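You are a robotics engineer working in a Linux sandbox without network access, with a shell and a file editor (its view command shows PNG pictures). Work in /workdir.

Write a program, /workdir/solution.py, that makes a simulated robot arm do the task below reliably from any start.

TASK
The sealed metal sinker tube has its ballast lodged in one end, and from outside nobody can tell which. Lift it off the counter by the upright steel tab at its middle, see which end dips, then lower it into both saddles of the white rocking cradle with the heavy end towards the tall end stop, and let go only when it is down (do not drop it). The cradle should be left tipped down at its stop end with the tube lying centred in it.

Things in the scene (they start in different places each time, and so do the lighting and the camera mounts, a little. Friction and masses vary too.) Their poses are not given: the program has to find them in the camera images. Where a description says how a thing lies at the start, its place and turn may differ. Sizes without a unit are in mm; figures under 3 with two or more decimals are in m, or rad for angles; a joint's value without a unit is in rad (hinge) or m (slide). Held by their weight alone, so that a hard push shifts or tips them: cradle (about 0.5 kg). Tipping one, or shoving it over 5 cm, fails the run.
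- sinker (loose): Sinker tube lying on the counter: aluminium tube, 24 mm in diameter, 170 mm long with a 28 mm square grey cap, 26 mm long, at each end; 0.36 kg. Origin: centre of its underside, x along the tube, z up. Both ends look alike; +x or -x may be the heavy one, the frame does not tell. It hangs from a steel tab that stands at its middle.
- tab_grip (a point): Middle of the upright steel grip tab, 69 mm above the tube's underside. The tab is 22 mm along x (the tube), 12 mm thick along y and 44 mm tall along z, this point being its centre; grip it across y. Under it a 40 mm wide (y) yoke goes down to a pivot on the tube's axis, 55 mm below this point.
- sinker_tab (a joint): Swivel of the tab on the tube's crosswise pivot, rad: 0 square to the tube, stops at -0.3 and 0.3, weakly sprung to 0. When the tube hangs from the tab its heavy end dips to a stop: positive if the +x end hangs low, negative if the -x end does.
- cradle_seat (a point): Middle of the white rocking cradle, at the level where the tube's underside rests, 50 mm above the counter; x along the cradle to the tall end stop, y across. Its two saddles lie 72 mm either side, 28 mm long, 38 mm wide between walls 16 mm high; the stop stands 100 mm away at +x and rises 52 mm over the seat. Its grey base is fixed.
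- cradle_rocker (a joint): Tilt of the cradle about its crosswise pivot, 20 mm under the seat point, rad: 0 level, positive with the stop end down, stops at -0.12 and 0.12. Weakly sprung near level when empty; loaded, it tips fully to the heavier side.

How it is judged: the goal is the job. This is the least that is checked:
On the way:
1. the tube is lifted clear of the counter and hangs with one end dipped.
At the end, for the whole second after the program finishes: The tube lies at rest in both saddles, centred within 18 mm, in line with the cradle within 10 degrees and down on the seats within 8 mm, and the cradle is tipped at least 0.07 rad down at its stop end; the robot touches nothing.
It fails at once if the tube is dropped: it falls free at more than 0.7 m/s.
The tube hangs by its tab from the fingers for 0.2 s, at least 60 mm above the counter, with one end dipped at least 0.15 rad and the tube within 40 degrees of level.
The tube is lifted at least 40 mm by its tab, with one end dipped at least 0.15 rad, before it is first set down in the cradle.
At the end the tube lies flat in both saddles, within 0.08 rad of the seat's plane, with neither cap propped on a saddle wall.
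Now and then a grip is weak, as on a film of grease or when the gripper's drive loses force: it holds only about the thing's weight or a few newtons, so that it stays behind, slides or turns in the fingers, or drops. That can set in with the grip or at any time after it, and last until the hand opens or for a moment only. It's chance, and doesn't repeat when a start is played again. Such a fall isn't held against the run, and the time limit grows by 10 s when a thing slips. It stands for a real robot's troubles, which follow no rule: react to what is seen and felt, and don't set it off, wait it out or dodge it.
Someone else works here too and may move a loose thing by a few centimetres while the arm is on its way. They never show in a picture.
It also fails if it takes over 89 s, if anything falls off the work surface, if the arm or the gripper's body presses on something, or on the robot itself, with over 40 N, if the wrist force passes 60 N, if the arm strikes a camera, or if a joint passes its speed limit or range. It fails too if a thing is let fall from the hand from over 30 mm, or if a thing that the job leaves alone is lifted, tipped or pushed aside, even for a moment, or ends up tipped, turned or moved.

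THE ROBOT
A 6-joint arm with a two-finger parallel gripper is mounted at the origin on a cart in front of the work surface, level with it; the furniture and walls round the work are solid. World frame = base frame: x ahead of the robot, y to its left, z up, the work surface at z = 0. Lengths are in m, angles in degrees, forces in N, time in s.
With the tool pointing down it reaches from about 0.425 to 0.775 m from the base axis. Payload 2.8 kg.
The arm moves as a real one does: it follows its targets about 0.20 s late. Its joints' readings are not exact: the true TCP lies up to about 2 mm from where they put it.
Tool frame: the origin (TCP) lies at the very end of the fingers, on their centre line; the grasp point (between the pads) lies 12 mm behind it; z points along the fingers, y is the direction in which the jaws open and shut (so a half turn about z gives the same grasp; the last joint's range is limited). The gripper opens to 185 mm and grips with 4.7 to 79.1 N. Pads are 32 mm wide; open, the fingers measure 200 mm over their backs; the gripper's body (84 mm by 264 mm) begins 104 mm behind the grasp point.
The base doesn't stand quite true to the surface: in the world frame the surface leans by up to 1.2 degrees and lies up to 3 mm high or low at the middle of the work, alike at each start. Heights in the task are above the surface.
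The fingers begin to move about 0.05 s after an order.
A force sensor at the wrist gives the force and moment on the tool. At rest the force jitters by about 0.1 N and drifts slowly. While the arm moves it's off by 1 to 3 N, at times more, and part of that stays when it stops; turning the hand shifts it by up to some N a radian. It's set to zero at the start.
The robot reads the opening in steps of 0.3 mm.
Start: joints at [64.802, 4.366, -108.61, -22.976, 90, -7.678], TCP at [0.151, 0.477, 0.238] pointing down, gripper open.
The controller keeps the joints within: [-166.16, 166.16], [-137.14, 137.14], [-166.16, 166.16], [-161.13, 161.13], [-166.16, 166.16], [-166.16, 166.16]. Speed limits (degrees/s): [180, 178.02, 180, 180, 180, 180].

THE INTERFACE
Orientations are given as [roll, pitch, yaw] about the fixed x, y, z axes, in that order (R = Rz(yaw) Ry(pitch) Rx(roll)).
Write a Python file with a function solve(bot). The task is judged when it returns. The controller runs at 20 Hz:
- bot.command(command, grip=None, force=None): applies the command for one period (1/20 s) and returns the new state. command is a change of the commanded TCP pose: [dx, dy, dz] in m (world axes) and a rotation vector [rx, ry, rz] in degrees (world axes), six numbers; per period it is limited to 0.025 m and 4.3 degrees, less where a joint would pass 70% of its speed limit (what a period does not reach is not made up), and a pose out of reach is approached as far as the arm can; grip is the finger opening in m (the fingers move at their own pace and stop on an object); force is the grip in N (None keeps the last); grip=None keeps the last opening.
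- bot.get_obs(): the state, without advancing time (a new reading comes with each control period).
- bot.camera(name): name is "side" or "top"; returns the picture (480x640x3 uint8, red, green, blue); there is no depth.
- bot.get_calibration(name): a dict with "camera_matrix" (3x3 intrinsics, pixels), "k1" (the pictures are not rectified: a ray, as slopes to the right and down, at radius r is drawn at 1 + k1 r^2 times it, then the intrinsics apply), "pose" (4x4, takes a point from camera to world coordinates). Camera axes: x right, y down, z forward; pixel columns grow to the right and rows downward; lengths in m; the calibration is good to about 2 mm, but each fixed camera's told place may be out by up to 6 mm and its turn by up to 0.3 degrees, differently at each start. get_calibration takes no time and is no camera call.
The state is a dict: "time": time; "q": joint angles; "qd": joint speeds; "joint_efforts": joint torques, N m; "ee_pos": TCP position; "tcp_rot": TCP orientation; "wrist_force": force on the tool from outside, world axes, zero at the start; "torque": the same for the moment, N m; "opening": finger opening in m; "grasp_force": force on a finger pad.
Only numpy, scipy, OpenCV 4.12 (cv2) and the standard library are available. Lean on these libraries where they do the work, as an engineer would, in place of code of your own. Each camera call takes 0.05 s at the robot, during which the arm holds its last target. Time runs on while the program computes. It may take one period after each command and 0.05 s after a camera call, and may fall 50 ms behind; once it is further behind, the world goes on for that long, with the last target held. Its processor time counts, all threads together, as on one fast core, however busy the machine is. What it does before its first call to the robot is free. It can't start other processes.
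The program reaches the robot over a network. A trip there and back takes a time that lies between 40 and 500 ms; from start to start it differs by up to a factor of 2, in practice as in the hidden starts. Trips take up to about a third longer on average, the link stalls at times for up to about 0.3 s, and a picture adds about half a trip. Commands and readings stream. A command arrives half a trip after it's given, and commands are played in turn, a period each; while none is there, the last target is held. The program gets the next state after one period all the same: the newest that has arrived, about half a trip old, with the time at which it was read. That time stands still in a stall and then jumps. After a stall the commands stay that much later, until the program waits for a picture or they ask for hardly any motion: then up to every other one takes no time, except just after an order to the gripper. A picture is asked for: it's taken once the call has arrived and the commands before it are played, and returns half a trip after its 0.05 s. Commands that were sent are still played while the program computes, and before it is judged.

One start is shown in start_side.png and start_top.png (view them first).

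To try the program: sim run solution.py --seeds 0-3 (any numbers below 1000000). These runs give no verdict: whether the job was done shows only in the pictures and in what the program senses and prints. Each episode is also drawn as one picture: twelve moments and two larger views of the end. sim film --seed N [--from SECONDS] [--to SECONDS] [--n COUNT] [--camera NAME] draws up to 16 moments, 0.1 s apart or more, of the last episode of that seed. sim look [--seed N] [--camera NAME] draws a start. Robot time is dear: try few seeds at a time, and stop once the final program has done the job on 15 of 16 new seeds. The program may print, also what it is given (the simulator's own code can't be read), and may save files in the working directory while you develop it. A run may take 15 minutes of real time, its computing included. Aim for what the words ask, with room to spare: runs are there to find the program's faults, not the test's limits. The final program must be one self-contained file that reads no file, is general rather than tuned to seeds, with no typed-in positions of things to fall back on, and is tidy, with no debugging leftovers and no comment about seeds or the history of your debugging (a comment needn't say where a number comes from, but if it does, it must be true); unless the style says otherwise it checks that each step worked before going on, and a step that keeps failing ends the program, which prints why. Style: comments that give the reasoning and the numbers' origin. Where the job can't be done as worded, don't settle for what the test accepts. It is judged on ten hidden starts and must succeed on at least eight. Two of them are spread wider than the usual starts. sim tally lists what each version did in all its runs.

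View /workdir/start_side.png

View /workdir/start_top.png

```bash
cd /workdir; ls -la; sim --help; nproc; python3 -V; python3 -c "import matplotlib"
```

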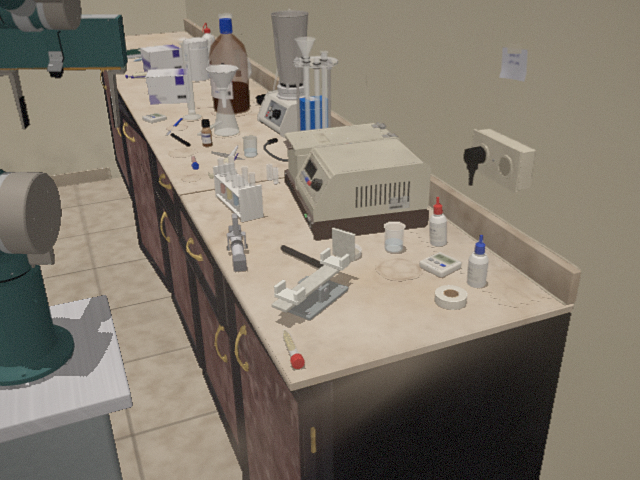

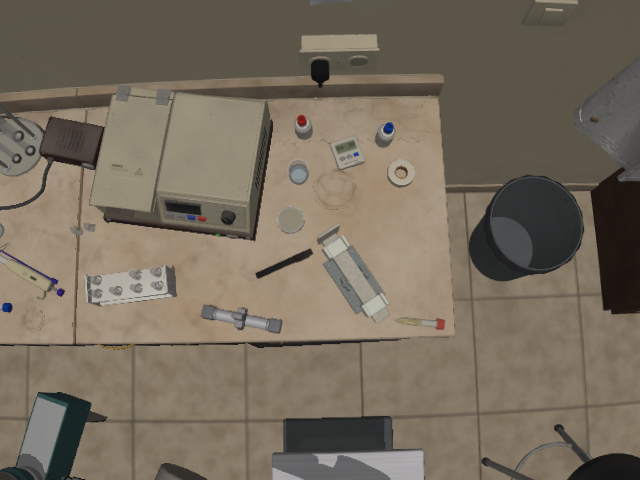

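```text
total 844
drwxr-xr-x  3 agent agent   4096 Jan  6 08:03 .
drwxr-xr-x 23 root  root    4096 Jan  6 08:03 ..
drwxr-xr-x  2 agent agent   4096 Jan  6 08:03 pics
-rw-r--r--  1 agent agent 513767 Jan  1  1970 start_side.png
-rw-r--r--  1 agent agent 335793 Jan  1  1970 start_top.png
usage: sim [-h] {run,look,film,tally} ...

positional arguments:
  {run,look,film,tally}

options:
  -h, --help            show this help message and exit
4
Python 3.13.15
Traceback (most recent call last):
  File "<string>", line 1, in <module>
    import matplotlib
ModuleNotFoundError: No module named 'matplotlib'
```

```bash
cd /workdir; for c in run look film tally; do sim $c --help; done; ls pics; python3 -c "import scipy,numpy;print(scipy.__version__,numpy.__version__)"; pip list 2>/dev/null
```

```text
usage: sim run [-h] [--seeds SEEDS] [--film] program

positional arguments:
  program

options:
  -h, --help     show this help message and exit
  --seeds SEEDS
  --film
usage: sim look [-h] [--seed SEED] [--camera CAMERA]

options:
  -h, --help       show this help message and exit
  --seed SEED
  --camera CAMERA
usage: sim film [-h] [--seed SEED] [--from START] [--to STOP] [--n N]
                [--camera CAMERA]

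options:
  -h, --help       show this help message and exit
  --seed SEED
  --from START
  --to STOP
  --n N
  --camera CAMERA
usage: sim tally [-h] [program]

positional arguments:
  program

options:
  -h, --help  show this help message and exit
1.16.1 2.3.5
```

```bash
cd /workdir; time sim look --seed 1; sim look --seed 1 --camera top; ls -la . pics
```

```text
picture: /workdir/pics/look_1.png
picture: /workdir/pics/look_2.png
.:
total 844
drwxr-xr-x  3 agent agent   4096 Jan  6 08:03 .
drwxr-xr-x 23 root  root    4096 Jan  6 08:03 ..
drwxr-xr-x  2 agent agent   4096 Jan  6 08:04 pics
-rw-r--r--  1 agent agent 513767 Jan  1  1970 start_side.png
-rw-r--r--  1 agent agent 335793 Jan  1  1970 start_top.png

pics:
total 856
drwxr-xr-x 2 agent agent   4096 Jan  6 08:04 .
drwxr-xr-x 3 agent agent   4096 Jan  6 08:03 ..
-rw-r--r-- 1 agent agent 523060 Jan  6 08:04 look_1.png
-rw-r--r-- 1 agent agent 341242 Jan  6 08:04 look_2.png

real	0m11.162s
user	0m0.062s
sys	0m0.008s
```

```bash
cd /workdir; mkdir -p data; cat > cap.py <<'E'
import numpy as np, pickle, time, os, glob
def solve(bot):
    n=len(glob.glob('/workdir/data/cap*.pkl'))
    d={}
    o=bot.get_obs(); 
    if n==0: print(o)
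    for c in ('top','side'):
        d[c]=bot.camera(c); d[c+'_cal']=bot.get_calibration(c)
        print(c,bot.get_obs()['time'], d[c+'_cal'] if n<2 else '')
    d['top2']=bot.camera('top')
    pickle.dump(d,open('/workdir/data/cap%02d.pkl'%n,'wb'))
E
time sim run cap.py --seeds 0-11; ls data pics
```

```text
seed 0: ran (3.09 s)
  peaks (forces smoothed over 0.04 s; joint_speed as a share of its limit): {'wrist_N': 0.15, 'joint_speed': 0.0}
  printed:
    {'time': 0.0, 'q': array([  64.79959077,    4.39676213, -108.65645768,  -22.94524207,
             89.99968257,   -7.68053956]), 'qd': array([ 0.09359045, -0.05072484, -0.16894821, -0.07787285, -0.15126129,
            0.00668797]), 'joint_efforts': array([ 4.03808472e-01, -2.76126279e+01,  2.37598283e+01, -5.43269891e+00,
            2.43522868e-02,  1.42862899e-02]), 'ee_pos': array([0.1503231 , 0.47637668, 0.23773419]), 'tcp_rot': array([-1.79985883e+02,  1.07051455e-01,  7.24801438e+01]), 'wrist_force': array([0., 0., 0.]), 'torque': array([-5.37591137e-05, -7.56407904e-04,  4.57559008e-04]), 'grasp_force': 0.0, 'opening': 0.184704}
    top 0.4 {'camera_matrix': array([[635.1071223 ,   0.        , 315.20247108],
           [  0.        , 635.1071223 , 249.20063885],
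           [  0.        ,   0.        ,   1.        ]]), 'k1': -0.19111832463680692, 'pose': array([[-0.00480644, -0.97676164,  0.21427459,  0.29251333],
           [-0.99994481,  0.00269266, -0.01015559,  0.09763706],
           [ 0.00934262, -0.21431158, -0.97672067,  1.35495347],
           [ 0.        ,  0.        ,  0.        ,  1.        ]])}
    side 1.0 {'camera_matrix': array([[652.90474595,   0.        , 321.755848  ],
           [  0.        , 652.90474595, 239.41395877],
           [  0.        ,   0.        ,   1.        ]]), 'k1': 0.007673173893140411, 'pose': array([[ 0.91525541, -0.18457946,  0.35810327,  0.08732253],
           [-0.40286419, -0.41309129,  0.81673498, -1.01184554],
           [-0.00282316, -0.8917881 , -0.45244449,  0.66468474],
           [ 0.        ,  0.        ,  0.        ,  1.        ]])}
seed 1: ran (3.23 s)
  peaks (forces smoothed over 0.04 s; joint_speed as a share of its limit): {'wrist_N': 0.15, 'joint_speed': 0.0}
  printed:
    {'time': 0.0, 'q': array([  64.80094063,    4.39799921, -108.65834019,  -22.94658571,
             90.00006389,   -7.6769691 ]), 'qd': array([-0.02327603,  0.03165787, -0.1440226 , -0.01457074,  0.17394164,
            0.15414663]), 'joint_efforts': array([  0.41142558, -27.65868847,  23.77721313,  -5.4274825 ,
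             0.06316736,   0.03294611]), 'ee_pos': array([0.15030732, 0.47637489, 0.23771312]), 'tcp_rot': array([-1.79985275e+02,  1.08761423e-01,  7.24779236e+01]), 'wrist_force': array([0., 0., 0.]), 'torque': array([0.0087672 , 0.00584446, 0.00330358]), 'grasp_force': 0.0, 'opening': 0.184704}
    top 0.4417 {'camera_matrix': array([[635.1071223 ,   0.        , 315.20247108],
           [  0.        , 635.1071223 , 249.20063885],
           [  0.        ,   0.        ,   1.        ]]), 'k1': -0.19111832463680692, 'pose': array([[-0.01915286, -0.98154408,  0.19027453,  0.29236227],
           [-0.99975005,  0.01660636, -0.01496889,  0.08690893],
           [ 0.01153286, -0.19051366, -0.9816168 ,  1.35055717],
           [ 0.        ,  0.        ,  0.        ,  1.        ]])}
    side 0.9667 {'camera_matrix': array([[652.90474595,   0.        , 321.755848  ],
           [  0.        , 652.90474595, 239.41395877],
           [  0.        ,   0.        ,   1.        ]]), 'k1': 0.007673173893140411, 'pose': array([[ 0.920736  , -0.18112988,  0.34559686,  0.10452291],
           [-0.39008473, -0.4474996 ,  0.80472232, -1.00665679],
           [ 0.0088952 , -0.87574886, -0.48268499,  0.68812906],
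           [ 0.        ,  0.        ,  0.        ,  1.        ]])}
seed 2: ran (2.82 s)
  peaks (forces smoothed over 0.04 s; joint_speed as a share of its limit): {'wrist_N': 0.15, 'joint_speed': 0.0}
  printed:
    {'time': 0.0, 'q': array([  64.80275754,    4.39804541, -108.65747201,  -22.94536795,
             89.99859527,   -7.67588615]), 'qd': array([-0.04435074, -0.0738563 ,  0.10776011,  0.05343789,  0.09205409,
           -0.11757752]), 'joint_efforts': array([ 4.03934658e-01, -2.76896509e+01,  2.37584556e+01, -5.43339915e+00,
            2.75395250e-02, -2.50660939e-02]), 'ee_pos': array([0.15029866, 0.47637653, 0.2377153 ]), 'tcp_rot': array([-1.79986680e+02,  1.09350105e-01,  7.24786577e+01]), 'wrist_force': array([0., 0., 0.]), 'torque': array([-0.00013459,  0.00127368,  0.00096048]), 'grasp_force': 0.0, 'opening': 0.184704}
    top 0.3167 {'camera_matrix': array([[635.1071223 ,   0.        , 315.20247108],
           [  0.        , 635.1071223 , 249.20063885],
           [  0.        ,   0.        ,   1.        ]]), 'k1': -0.19111832463680692, 'pose': array([[-2.88605929e-02, -9.77396756e-01,  2.09434115e-01,
             2.78162816e-01],
           [-9.99583326e-01,  2.83226778e-02, -5.56773720e-03,
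             7.96276852e-02],
           [-4.89846674e-04, -2.09507537e-01, -9.77806909e-01,
             1.37926006e+00],
           [ 0.00000000e+00,  0.00000000e+00,  0.00000000e+00,
             1.00000000e+00]])}
    side 0.8667 {'camera_matrix': array([[652.90474595,   0.        , 321.755848  ],
           [  0.        , 652.90474595, 239.41395877],
           [  0.        ,   0.        ,   1.        ]]), 'k1': 0.007673173893140411, 'pose': array([[ 0.92123775, -0.17258234,  0.34862063,  0.1096814 ],
           [-0.38899468, -0.41339833,  0.82327697, -1.01175044],
           [ 0.00203612, -0.89404539, -0.44797176,  0.68334283],
           [ 0.        ,  0.        ,  0.        ,  1.        ]])}
seed 3: ran (2.91 s)
  peaks (forces smoothed over 0.04 s; joint_speed as a share of its limit): {'wrist_N': 0.15, 'joint_speed': 0.0}
  printed:
    {'time': 0.0, 'q': array([  64.80144834,    4.39780253, -108.65882024,  -22.94552135,
             90.00188066,   -7.67768035]), 'qd': array([-0.07218223,  0.08630537,  0.01878607,  0.08707879, -0.04373298,
           -0.07789072]), 'joint_efforts': array([ 3.74535731e-01, -2.77416709e+01,  2.37505422e+01, -5.39399173e+00,
            4.41149016e-02, -4.80116751e-03]), 'ee_pos': array([0.15029151, 0.47637243, 0.23770697]), 'tcp_rot': array([-1.79983293e+02,  1.09854175e-01,  7.24791429e+01]), 'wrist_force': array([0., 0., 0.]), 'torque': array([-0.00690193,  0.00108103,  0.00526151]), 'grasp_force': 0.0, 'opening': 0.184704}
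    top 0.3833 {'camera_matrix': array([[635.1071223 ,   0.        , 315.20247108],
           [  0.        , 635.1071223 , 249.20063885],
           [  0.        ,   0.        ,   1.        ]]), 'k1': -0.19111832463680692, 'pose': array([[-0.0122879 , -0.98028918,  0.1971855 ,  0.29349428],
           [-0.99991945,  0.01142006, -0.00553771,  0.07915967],
           [ 0.00317669, -0.19723767, -0.98035056,  1.37443114],
           [ 0.        ,  0.        ,  0.        ,  1.        ]])}
    side 0.85 {'camera_matrix': array([[652.90474595,   0.        , 321.755848  ],
           [  0.        , 652.90474595, 239.41395877],
           [  0.        ,   0.        ,   1.        ]]), 'k1': 0.007673173893140411, 'pose': array([[ 0.92270121, -0.14030738,  0.35907703,  0.08669102],
           [-0.3828071 , -0.44367476,  0.81031564, -1.01423659],
           [ 0.04562015, -0.88513646, -0.4630899 ,  0.6796833 ],
           [ 0.        ,  0.        ,  0.        ,  1.        ]])}
seed 4: ran (3.22 s)
  peaks (forces smoothed over 0.04 s; joint_speed as a share of its limit): {'wrist_N': 0.15, 'joint_speed': 0.0}
  printed:
    top 0.45 {'camera_matrix': array([[635.1071223 ,   0.        , 315.20247108],
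           [  0.        , 635.1071223 , 249.20063885],
           [  0.        ,   0.        ,   1.        ]]), 'k1': -0.19111832463680692, 'pose': array([[-0.07438682, -0.97357481,  0.21591361,  0.29460763],
           [-0.99722848,  0.07231851, -0.01747538,  0.08508712],
           [ 0.00139904, -0.21661514, -0.97625608,  1.34720651],
           [ 0.        ,  0.        ,  0.        ,  1.        ]])}
    side 1.1417 {'camera_matrix': array([[652.90474595,   0.        , 321.755848  ],
           [  0.        , 652.90474595, 239.41395877],
           [  0.        ,   0.        ,   1.        ]]), 'k1': 0.007673173893140411, 'pose': array([[ 0.91878228, -0.15126805,  0.36463282,  0.0935324 ],
           [-0.3929841 , -0.43810521,  0.80847221, -1.00538245],
           [ 0.03745153, -0.88610485, -0.46196924,  0.68850048],
           [ 0.        ,  0.        ,  0.        ,  1.        ]])}
seed 5: ran (3.5 s)
  peaks (forces smoothed over 0.04 s; joint_speed as a share of its limit): {'wrist_N': 0.15, 'joint_speed': 0.0}
  printed:
    top 0.55 {'camera_matrix': array([[635.1071223 ,   0.        , 315.20247108],
           [  0.        , 635.1071223 , 249.20063885],
           [  0.        ,   0.        ,   1.        ]]), 'k1': -0.19111832463680692, 'pose': array([[-0.03744744, -0.97450933,  0.22119959,  0.26853885],
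           [-0.9992889 ,  0.03554295, -0.01258536,  0.0855235 ],
           [ 0.00440246, -0.22151358, -0.97514735,  1.3767892 ],
           [ 0.        ,  0.        ,  0.        ,  1.        ]])}
    side 1.2583 {'camera_matrix': array([[652.90474595,   0.        , 321.755848  ],
           [  0.        , 652.90474595, 239.41395877],
           [  0.        ,   0.        ,   1.        ]]), 'k1': 0.007673173893140411, 'pose': array([[ 9.29249044e-01, -1.67912214e-01,  3.29092241e-01,
             1.15707763e-01],
           [-3.69453809e-01, -4.21579652e-01,  8.28115016e-01,
            -1.01696900e+00],
           [-3.12033517e-04, -8.91109469e-01, -4.53788296e-01,
             6.74277229e-01],
           [ 0.00000000e+00,  0.00000000e+00,  0.00000000e+00,
             1.00000000e+00]])}
seed 6: ran (2.94 s)
  peaks (forces smoothed over 0.04 s; joint_speed as a share of its limit): {'wrist_N': 0.15, 'joint_speed': 0.0}
  printed:
    top 0.3667 {'camera_matrix': array([[635.1071223 ,   0.        , 315.20247108],
           [  0.        , 635.1071223 , 249.20063885],
           [  0.        ,   0.        ,   1.        ]]), 'k1': -0.19111832463680692, 'pose': array([[ 0.02347435, -0.97835614,  0.20559235,  0.27630186],
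           [-0.99968977, -0.0246844 , -0.00332244,  0.06680864],
           [ 0.00832545, -0.20545058, -0.97863208,  1.37797283],
           [ 0.        ,  0.        ,  0.        ,  1.        ]])}
    side 0.8667 {'camera_matrix': array([[652.90474595,   0.        , 321.755848  ],
           [  0.        , 652.90474595, 239.41395877],
           [  0.        ,   0.        ,   1.        ]]), 'k1': 0.007673173893140411, 'pose': array([[ 0.92313944, -0.15706858,  0.35091743,  0.0897731 ],
           [-0.3837021 , -0.43387208,  0.8151857 , -1.01670098],
           [ 0.02421321, -0.88717782, -0.46079197,  0.68898956],
           [ 0.        ,  0.        ,  0.        ,  1.        ]])}
seed 7: ran (2.73 s)
  peaks (forces smoothed over 0.04 s; joint_speed as a share of its limit): {'wrist_N': 0.15, 'joint_speed': 0.0}
  printed:
    top 0.3417 {'camera_matrix': array([[635.1071223 ,   0.        , 315.20247108],
           [  0.        , 635.1071223 , 249.20063885],
           [  0.        ,   0.        ,   1.        ]]), 'k1': -0.19111832463680692, 'pose': array([[-0.01598892, -0.9800445 ,  0.19813414,  0.29373636],
           [-0.99933304,  0.00915693, -0.03535009,  0.09580661],
           [ 0.03283036, -0.1985672 , -0.97953725,  1.34722508],
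           [ 0.        ,  0.        ,  0.        ,  1.        ]])}
    side 0.8333 {'camera_matrix': array([[652.90474595,   0.        , 321.755848  ],
           [  0.        , 652.90474595, 239.41395877],
           [  0.        ,   0.        ,   1.        ]]), 'k1': 0.007673173893140411, 'pose': array([[ 0.92664119, -0.13330422,  0.35151968,  0.08921471],
           [-0.37403493, -0.4210814 ,  0.82631006, -1.03090906],
           [ 0.03786778, -0.89717358, -0.44005181,  0.65913323],
           [ 0.        ,  0.        ,  0.        ,  1.        ]])}
seed 8: ran (3.27 s)
  peaks (forces smoothed over 0.04 s; joint_speed as a share of its limit): {'wrist_N': 0.15, 'joint_speed': 0.0}
  printed:
    top 0.4833 
    side 1.1083 
seed 9: ran (2.95 s)
  peaks (forces smoothed over 0.04 s; joint_speed as a share of its limit): {'wrist_N': 0.15, 'joint_speed': 0.0}
  printed:
    top 0.4333 
    side 0.9833 
seed 10: ran (3.02 s)
  peaks (forces smoothed over 0.04 s; joint_speed as a share of its limit): {'wrist_N': 0.15, 'joint_speed': 0.0}
  printed:
    top 0.3833 
    side 0.9083 
seed 11: ran (3.12 s)
  peaks (forces smoothed over 0.04 s; joint_speed as a share of its limit): {'wrist_N': 0.15, 'joint_speed': 0.0}
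  printed:
    top 0.4667 
    side 0.95 
12 run
data:
cap00.pkl
cap01.pkl
cap02.pkl

pics:
look_1.png
look_2.png

real	0m54.698s
user	0m0.042s
sys	0m0.016s
```

```bash
cd /workdir; rm data/*; cat > cap.py <<'E'
import numpy as np, pickle
def solve(bot):
    d={}
    for c in ('top','side'):
        d[c]=bot.camera(c); d[c+'_cal']=bot.get_calibration(c)
    n='%06d'%int(d['top_cal']['pose'][0,3]*1e6)
    print(n)
    pickle.dump(d,open('/workdir/data/cap%s.pkl'%n,'wb'))
E
sim run cap.py --seeds 0-15 | grep -v -e peaks -e printed | paste - - | tee caps.txt; ls data
python3 - <<'E'
import re,os
for l in open('caps.txt'):
    m=re.match(r'seed (\d+).*\s(\d{6})',l)
    if m: os.rename(f'data/cap{m[2]}.pkl',f'data/s{int(m[1]):02d}.pkl')
import pickle,cv2,numpy as np,glob
D=[pickle.load(open(f,'rb')) for f in sorted(glob.glob('data/s*.pkl'))]
for c,(y0,y1,x0,x1) in (('top',(120,380,60,500)),('side',(120,400,120,560))):
    t=[d[c][y0:y1,x0:x1,::-1] for d in D]
    cv2.imwrite(f'pics/all_{c}.png',np.vstack([np.hstack(t[i:i+4]) for i in range(0,16,4)]))
E
```

View /workdir/pics/all_top.png

View /workdir/pics/all_side.png

```text
seed 0: ran (2.5 s)	    292513
seed 1: ran (2.52 s)	    292362
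seed 2: ran (2.31 s)	    278162
seed 3: ran (2.33 s)	    293494
seed 4: ran (2.61 s)	    294607
seed 5: ran (2.78 s)	    268538
seed 6: ran (2.3 s)	    276301
seed 7: ran (2.27 s)	    293736
seed 8: ran (2.63 s)	    267544
seed 9: ran (2.43 s)	    266185
seed 10: ran (2.43 s)	    281087
seed 11: ran (2.49 s)	    269926
seed 12: ran (2.14 s)	    273079
seed 13: ran (2.4 s)	    292621
seed 14: ran (2.5 s)	    268753
seed 15: ran (2.43 s)	    272527
16 run	
cap266185.pkl
cap267544.pkl
cap268538.pkl
cap268753.pkl
cap269926.pkl
cap272527.pkl
cap273079.pkl
cap276301.pkl
cap278162.pkl
cap281087.pkl
cap292362.pkl
cap292513.pkl
cap292621.pkl
cap293494.pkl
cap293736.pkl
cap294607.pkl
```

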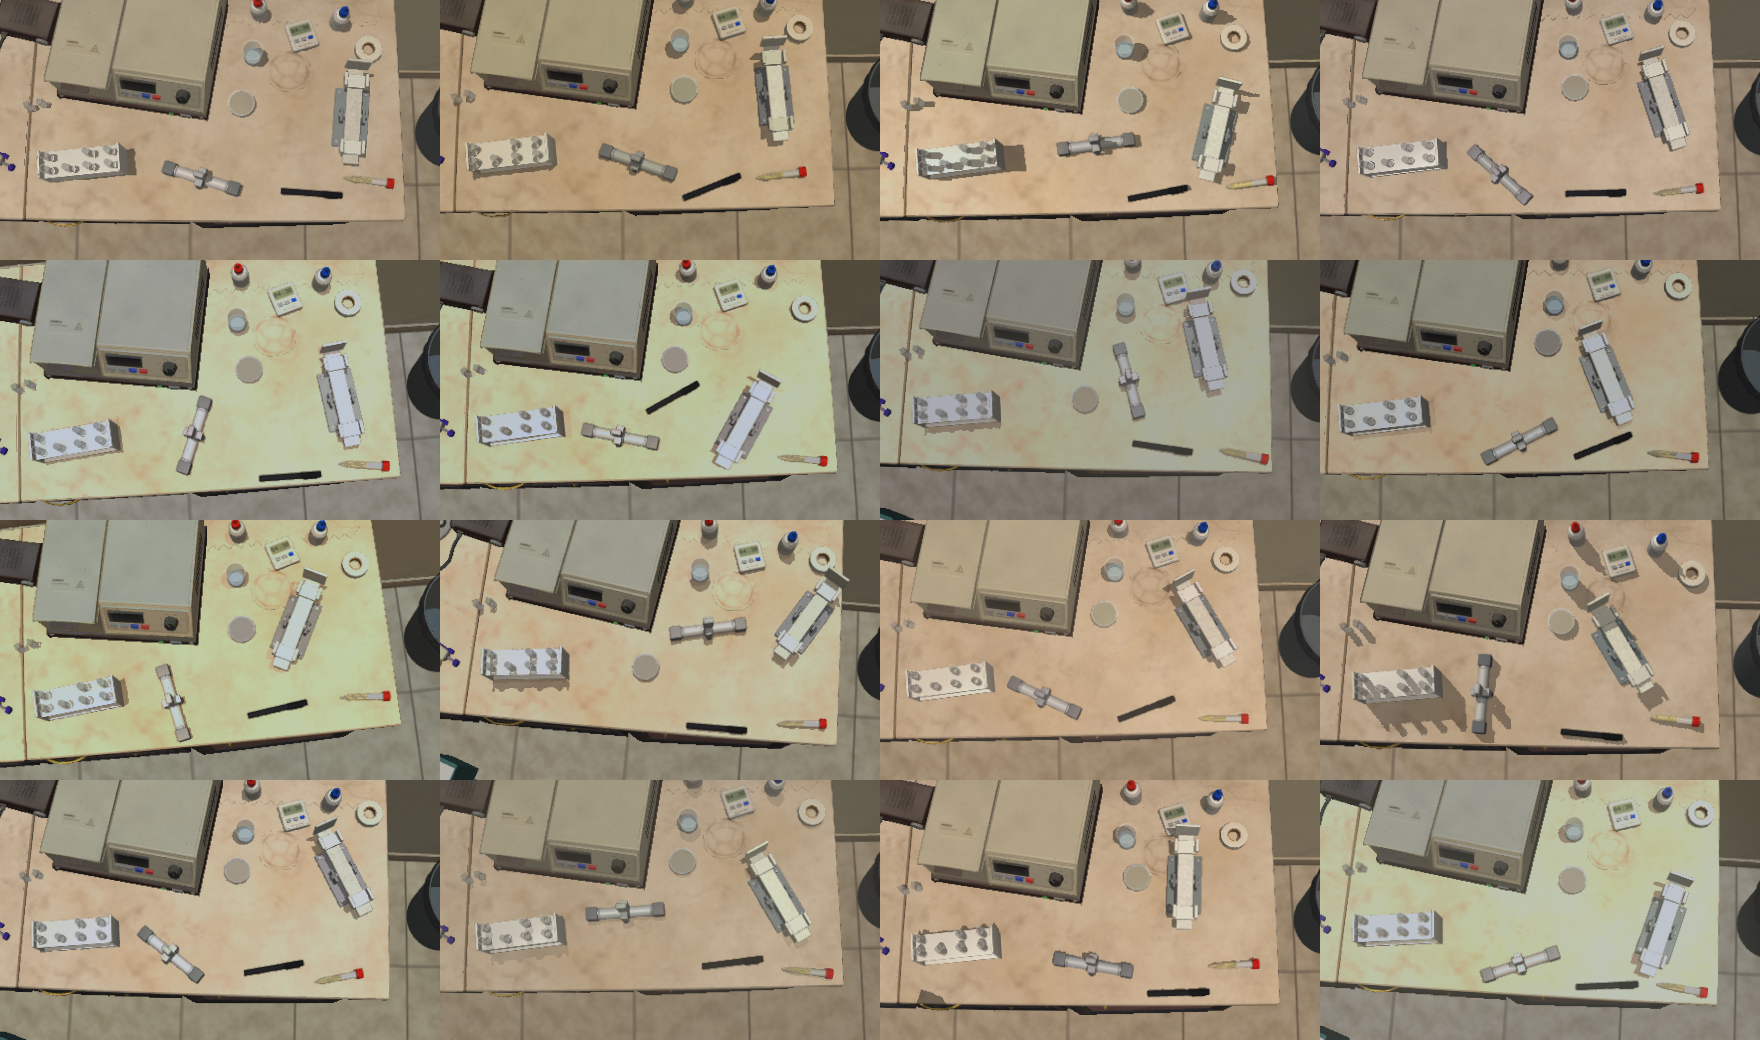

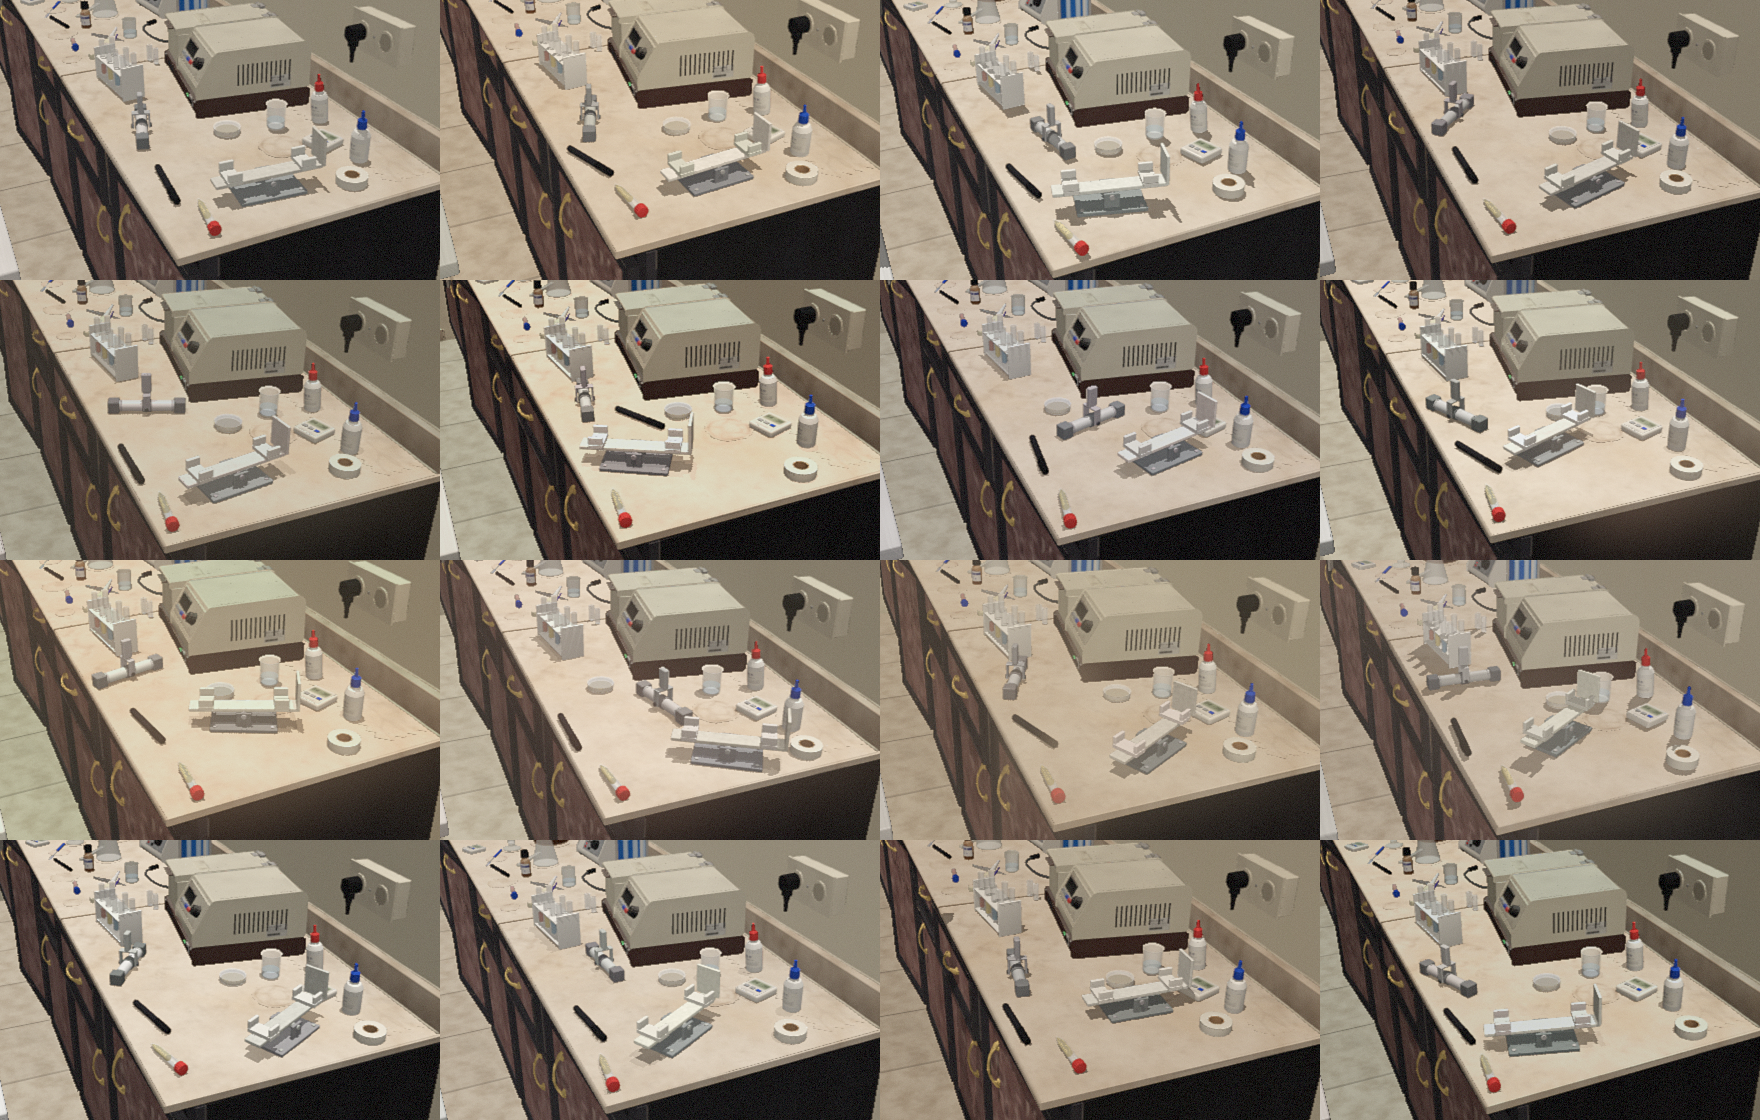

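```bash
cd /workdir; python3 - <<'E'
import pickle,cv2,numpy as np,glob
D=[pickle.load(open(f,'rb')) for f in sorted(glob.glob('data/s*.pkl'))]
def crop(s,c,x,y,w=70,h=55):
    ox,oy=(60,120) if c=='top' else (120,120)
    x=x%440+ox; y=y%(260 if c=='top' else 280)+oy
    return cv2.resize(D[s][c][y-h:y+h,x-w:x+w,::-1],None,fx=4.5,fy=4.5,interpolation=cv2.INTER_CUBIC)
r1=np.hstack([crop(15,'side',1545,1020),crop(12,'side',290,1010),crop(5,'side',640,445)])
r2=np.hstack([crop(15,'top',1665,925),crop(12,'top',340,868),crop(5,'top',745,420)])
r3=np.hstack([crop(4,'side',146,400),crop(7,'side',1457,410),crop(15,'top',1520,963)])
cv2.imwrite('pics/z.png',np.vstack([r1,r2,r3]))
E
```

View /workdir/pics/z.png

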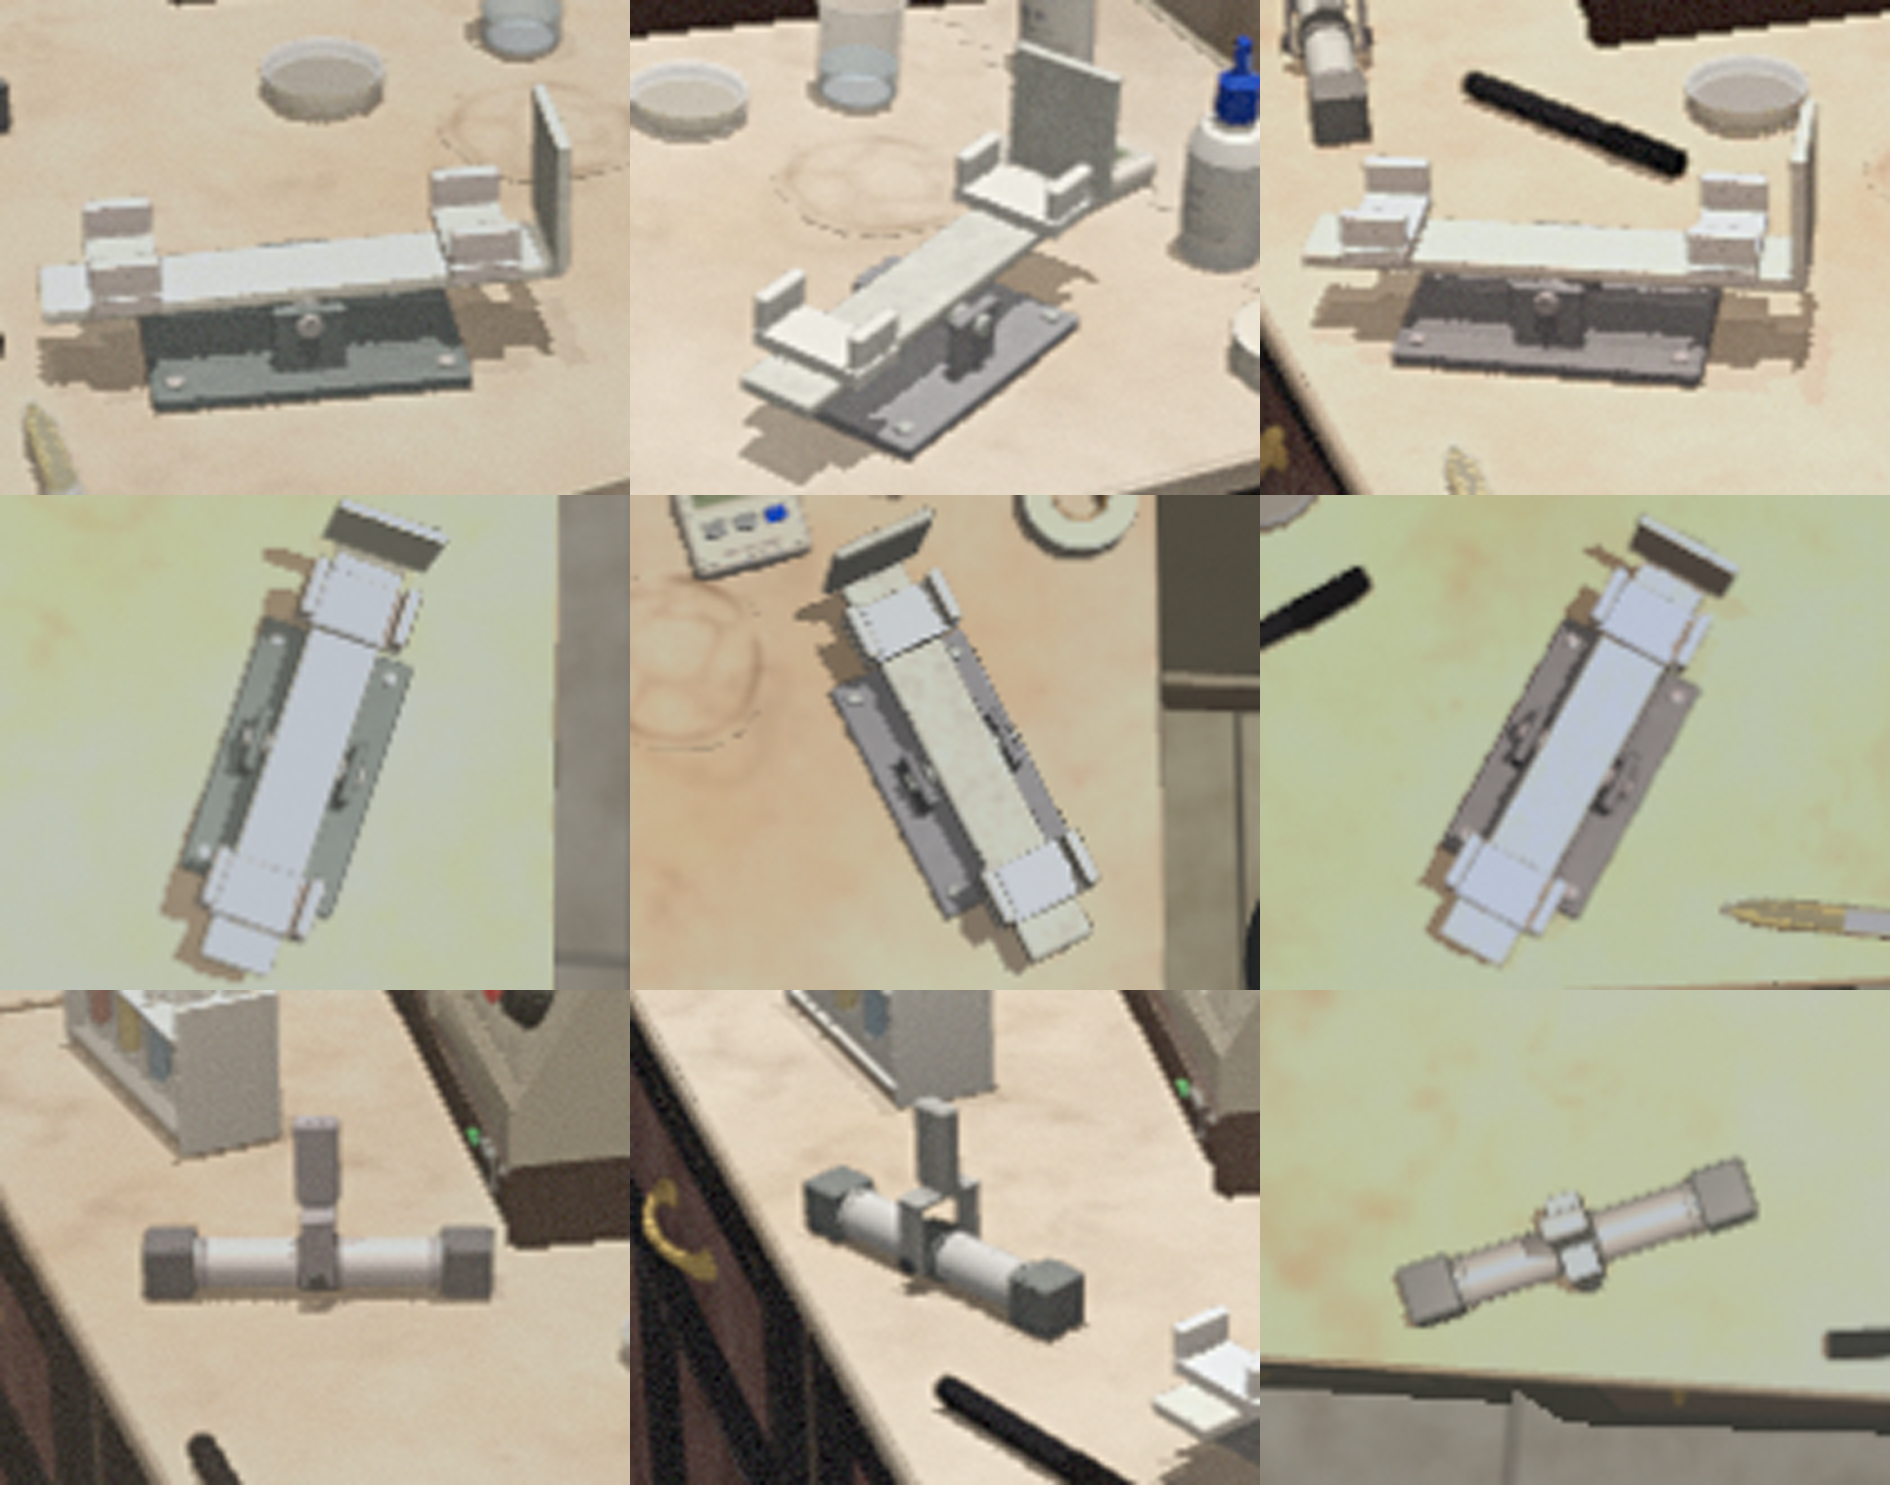

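```bash
cd /workdir; cat > vis.py <<'E'
import numpy as np, cv2
from scipy.spatial.transform import Rotation
from scipy.ndimage import map_coordinates
MM=1e-3
def rot(v): return cv2.Rodrigues(np.asarray(v,float))[0]
def rz(a): return rot([0,0,a])
def ry(a): return rot([0,a,0])
def rx(a): return rot([a,0,0])
class Cam:
    def __init__(s,cal):
        s.K=np.array(cal['camera_matrix']); s.k1=cal['k1']; P=np.array(cal['pose']); s.R=P[:3,:3]; s.t=P[:3,3]
    def project(s,P):
        c=(P-s.t)@s.R; u=c[...,:2]/c[...,2:]
        u=u*(1+s.k1*(u*u).sum(-1,keepdims=True))
        return u*s.K[[0,1],[0,1]]+s.K[:2,2]
    def ray(s,px):
        d=(np.array(px,float)-s.K[:2,2])/s.K[0,0]; u=d.copy()
        for _ in range(10): u=d/(1+s.k1*(u@u))
        return s.R@np.r_[u,1]
    def onplane(s,px,z):
        r=s.ray(px); return s.t+r*(z-s.t[2])/r[2]
def tri(c1,p1,c2,p2):
    a,b=c1.ray(p1),c2.ray(p2); k=np.linalg.lstsq(np.c_[a,-b],c2.t-c1.t,rcond=None)[0]
    return (c1.t+a*k[0]+c2.t+b*k[1])/2, np.linalg.norm(c1.t+a*k[0]-c2.t-b*k[1])
E
python3 - <<'E'
import pickle,glob,numpy as np
from vis import *
D=[pickle.load(open(f,'rb')) for f in sorted(glob.glob('data/s*.pkl'))]
def px(c,x,y,r,col,X,Y):
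    ox,oy=(60,120) if c=='top' else (120,120)
    x=x%440+ox; y=y%(260 if c=='top' else 280)+oy
    return np.array([x-70+(X-630*col+.5)/4.5-.5, y-55+(Y-495*r+.5)/4.5-.5])
d=D[15]; T,S=Cam(d['top_cal']),Cam(d['side_cal'])
t=lambda X,Y:px('top',1665,925,1,0,X,Y); s=lambda X,Y:px('side',1545,1020,0,0,X,Y)
pts={'base near-':((325,918),(155,400)),'base near+':((413,667),(470,376)),'beam end near':((267,975),(42,310)),'beam end far':((203,950),(40,268)),
'stop top near':((449,537),(570,150)),'stop top far':((345,498),(542,86)),'wall- near x-':((305,935),(92,268)),'wall+ near x+':((423,595),(520,232))}
R={}
for k,(a,b) in pts.items():
    R[k]=tri(T,t(*a),S,s(*b)); 
ex=R['base near+'][0]-R['base near-'][0]; yaw=np.arctan2(ex[1],ex[0]); o=(R['base near+'][0]+R['base near-'][0])/2
print(yaw,o)
for k in R: print(k,np.round(rz(-yaw)@(R[k][0]-o)*1e3,1),round(R[k][1]*1e3,1))
print(np.round(rz(-yaw)@(T.onplane(t(263,615),o[2])-o)*1e3,1))
for i,(x,y) in enumerate([(203,178),(637,162),(1097,143),(1500,173),(195,434),(620,436),(1128,380),(1520,441),(173,702),(708,628)]):
    print(Cam(D[i]['top_cal']).onplane((x%440+60,y%260+120),.03).round(3))
for i,(x,y) in enumerate([(352,115),(775,92),(1220,132),(1665,102),(342,397),(745,420),(1205,345),(1607,378),(298,622),(810,620)]):
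    print(Cam(D[i]['top_cal']).onplane((x%440+60,y%260+120),.045).round(3))
import cv2
cv2.imwrite('pics/z.png',np.hstack([cv2.resize(d['top'][60:340,60:340,::-1],None,fx=3,fy=3,interpolation=cv2.INTER_CUBIC),cv2.resize(d['side'][60:340,180:460,::-1],None,fx=3,fy=3,interpolation=cv2.INTER_CUBIC)]))
E
```

View /workdir/pics/z.png

```text
-0.3040480470832859 [ 0.53046628 -0.14249975  0.00357258]
base near- [-64.4   0.   -1.5] 0.9
base near+ [64.4  0.   1.5] 2.5
beam end near [-106.3   19.6   31.6] 1.7
beam end far [-105.8   51.3   31.2] 1.8
stop top near [102.3  12.6  96.7] 0.9
stop top far [101.6  63.3  97.7] 2.1
wall- near x- [-86.4  11.3  55.3] 1.3
wall+ near x+ [83.5 12.  60.4] 0.2
[64.5 77.  -0. ]
[0.478 0.194 0.03 ]
[0.48 0.19 0.03]
[0.539 0.155 0.03 ]
[0.47  0.233 0.03 ]
[0.499 0.195 0.03 ]
[0.477 0.233 0.03 ]
[0.58  0.078 0.03 ]
[0.451 0.165 0.03 ]
[0.479 0.246 0.03 ]
[0.626 0.063 0.03 ]
[ 0.61  -0.123  0.045]
[ 0.623 -0.104  0.045]
[ 0.552 -0.11   0.045]
[ 0.619 -0.123  0.045]
[ 0.552 -0.119  0.045]
[ 0.5   -0.035  0.045]
[ 0.659 -0.088  0.045]
[ 0.581 -0.019  0.045]
[ 0.624 -0.037  0.045]
[ 0.658 -0.158  0.045]
```

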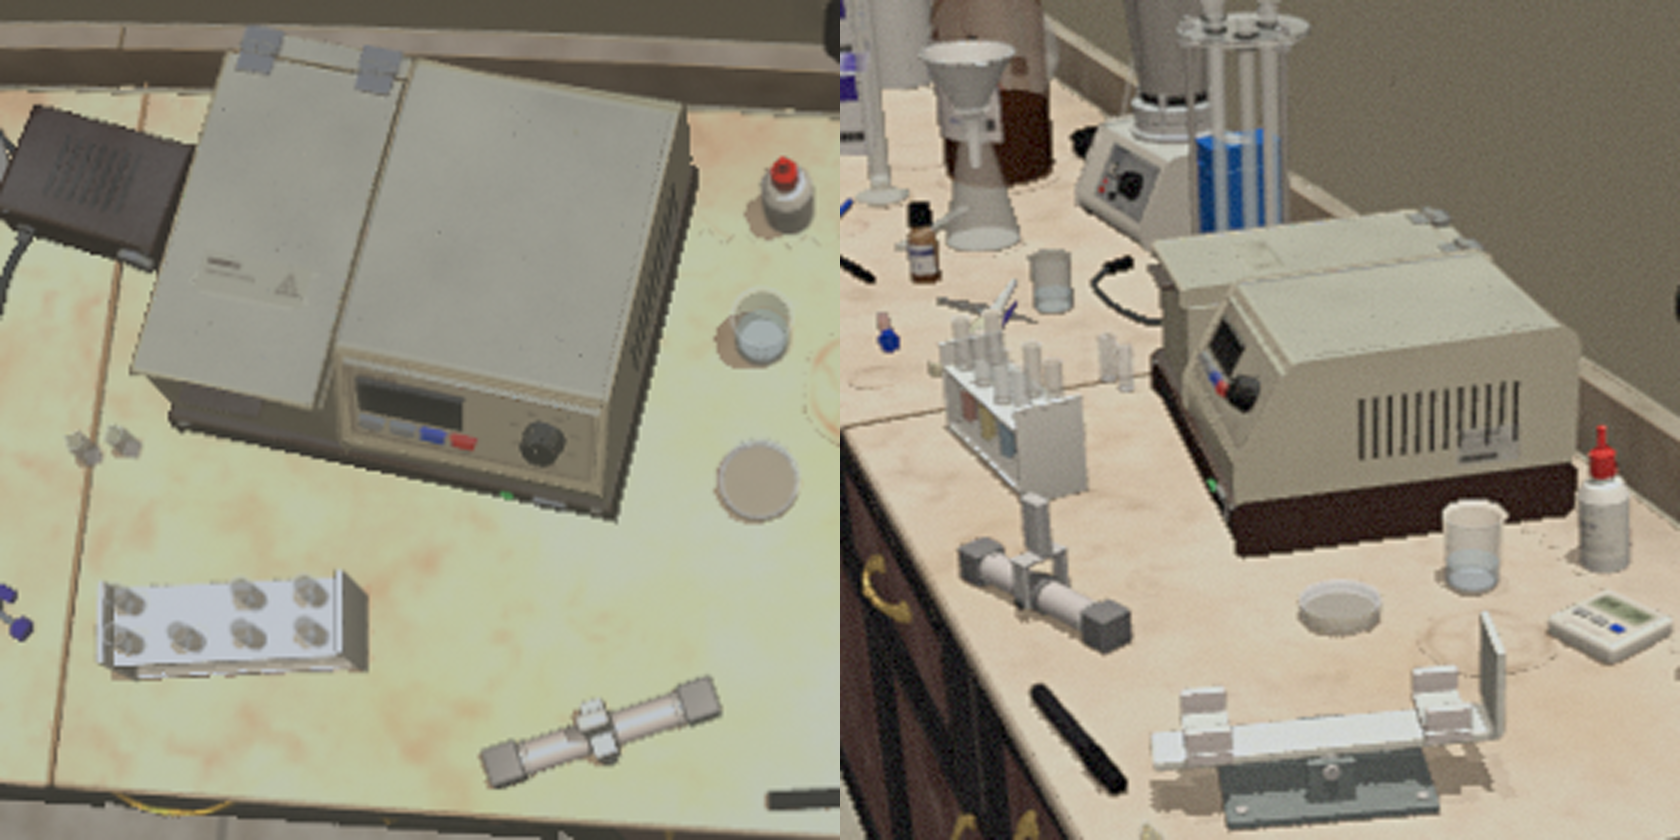

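```bash
cd /workdir; python3 - <<'E'
import pickle,glob,numpy as np
from vis import *
d=pickle.load(open('data/s15.pkl','rb')); T,S=Cam(d['top_cal']),Cam(d['side_cal'])
t=lambda X,Y:(60+X/3-.33,60+Y/3-.33); s=lambda X,Y:(180+(X-840)/3-.33,60+Y/3-.33)
for k,a,b in [('spec top front',(607,397),(1292,362)),('spec base',(615,517),(1238,555)),('spec shoulder',(603,490),(1232,445)),('lid',(133,370),(1155,243)),('rack',(340,572),(1082,397)),('rack tube',(308,585),(1052,365)),('rack tube2',(243,590),(1032,346)),('bottle',(784,162),(1601,428)),('beaker',(762,315),(1474,513))]:
    p,e=tri(T,t(*a),S,s(*b)); print(k,p.round(3),round(e,4))
E
cat > eng.py <<'E'
import itertools
import cv2
import numpy as np
from scipy.optimize import least_squares
from scipy.spatial.transform import Rotation

MM = 1e-3
def rot(v): return cv2.Rodrigues(np.asarray(v, float))[0]
def rot_y(a): return rot([0, a, 0])
def rot_z(a): return rot([0, 0, a])

class Camera:
    def __init__(self, cal):
        k, pose = np.asarray(cal["camera_matrix"]), np.asarray(cal["pose"])
        self.f, self.c, self.k1 = k[[0, 1], [0, 1]], k[:2, 2], cal["k1"]
        self.R, self.t = pose[:3, :3], pose[:3, 3]
    def project(self, points):
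        p = (points - self.t) @ self.R
        u = p[..., :2] / p[..., 2:]
        return u * (1 + self.k1 * (u * u).sum(-1, keepdims=True)) * self.f + self.c

class Model:
    def __init__(self, boxes, pivot, rod=None, seg=9):
        self.pivot = np.array(pivot) * MM
        self.lo = np.array([b[1:7:2] for b in boxes]) * MM
        self.hi = np.array([b[2:7:2] for b in boxes]) * MM
        self.box_part = np.array([b[0] for b in boxes])
        self.rod = rod
        rows = []
        for bi,(part, lo, hi) in enumerate(zip(self.box_part, self.lo, self.hi)):
            for i, sj, sk in itertools.product(range(3), (-1, 1), (-1, 1)):
                j, k = (i + 1) % 3, (i + 2) % 3
                length = hi[i] - lo[i]
                if length < 9 * MM: continue
                n = int(np.ceil(length / (seg * MM)))
                for m in range(n):
                    p = np.zeros(3)
                    p[i] = lo[i] + (m + .5) * length / n
                    p[j] = hi[j] if sj > 0 else lo[j]
                    p[k] = hi[k] if sk > 0 else lo[k]
                    e = np.eye(3)
                    rows.append((part, p, e[i] * length / n, e[j] * sj, e[k] * sk,bi))
        self.part, self.mid, self.along, self.n1, self.n2, self.box = map(np.array, zip(*rows))
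        def buried(p):
            inside = ((p[:, None] > self.lo) & (p[:, None] < self.hi)).all(2)
            return (inside & (self.part[:, None] == self.box_part)).any(1)
        d = .2 * MM * (self.n1 - self.n2)
        keep = ~(buried(self.mid + d) | buried(self.mid - d))
        for name in ("part", "mid", "along", "n1", "n2","box"):
            setattr(self, name, getattr(self, name)[keep])
E
```

```text
spec top front [0.649 0.191 0.154] 0.0036
spec base [0.606 0.193 0.004] 0.0038
spec shoulder [0.602 0.194 0.095] 0.0026
lid [0.657 0.516 0.144] 0.0021
rack [0.541 0.373 0.074] 0.0023
rack tube [0.524 0.389 0.099] 0.001
rack tube2 [0.519 0.433 0.1  ] 0.002
bottle [0.846 0.084 0.11 ] 0.0007
beaker [0.75  0.094 0.056] 0.0012
```

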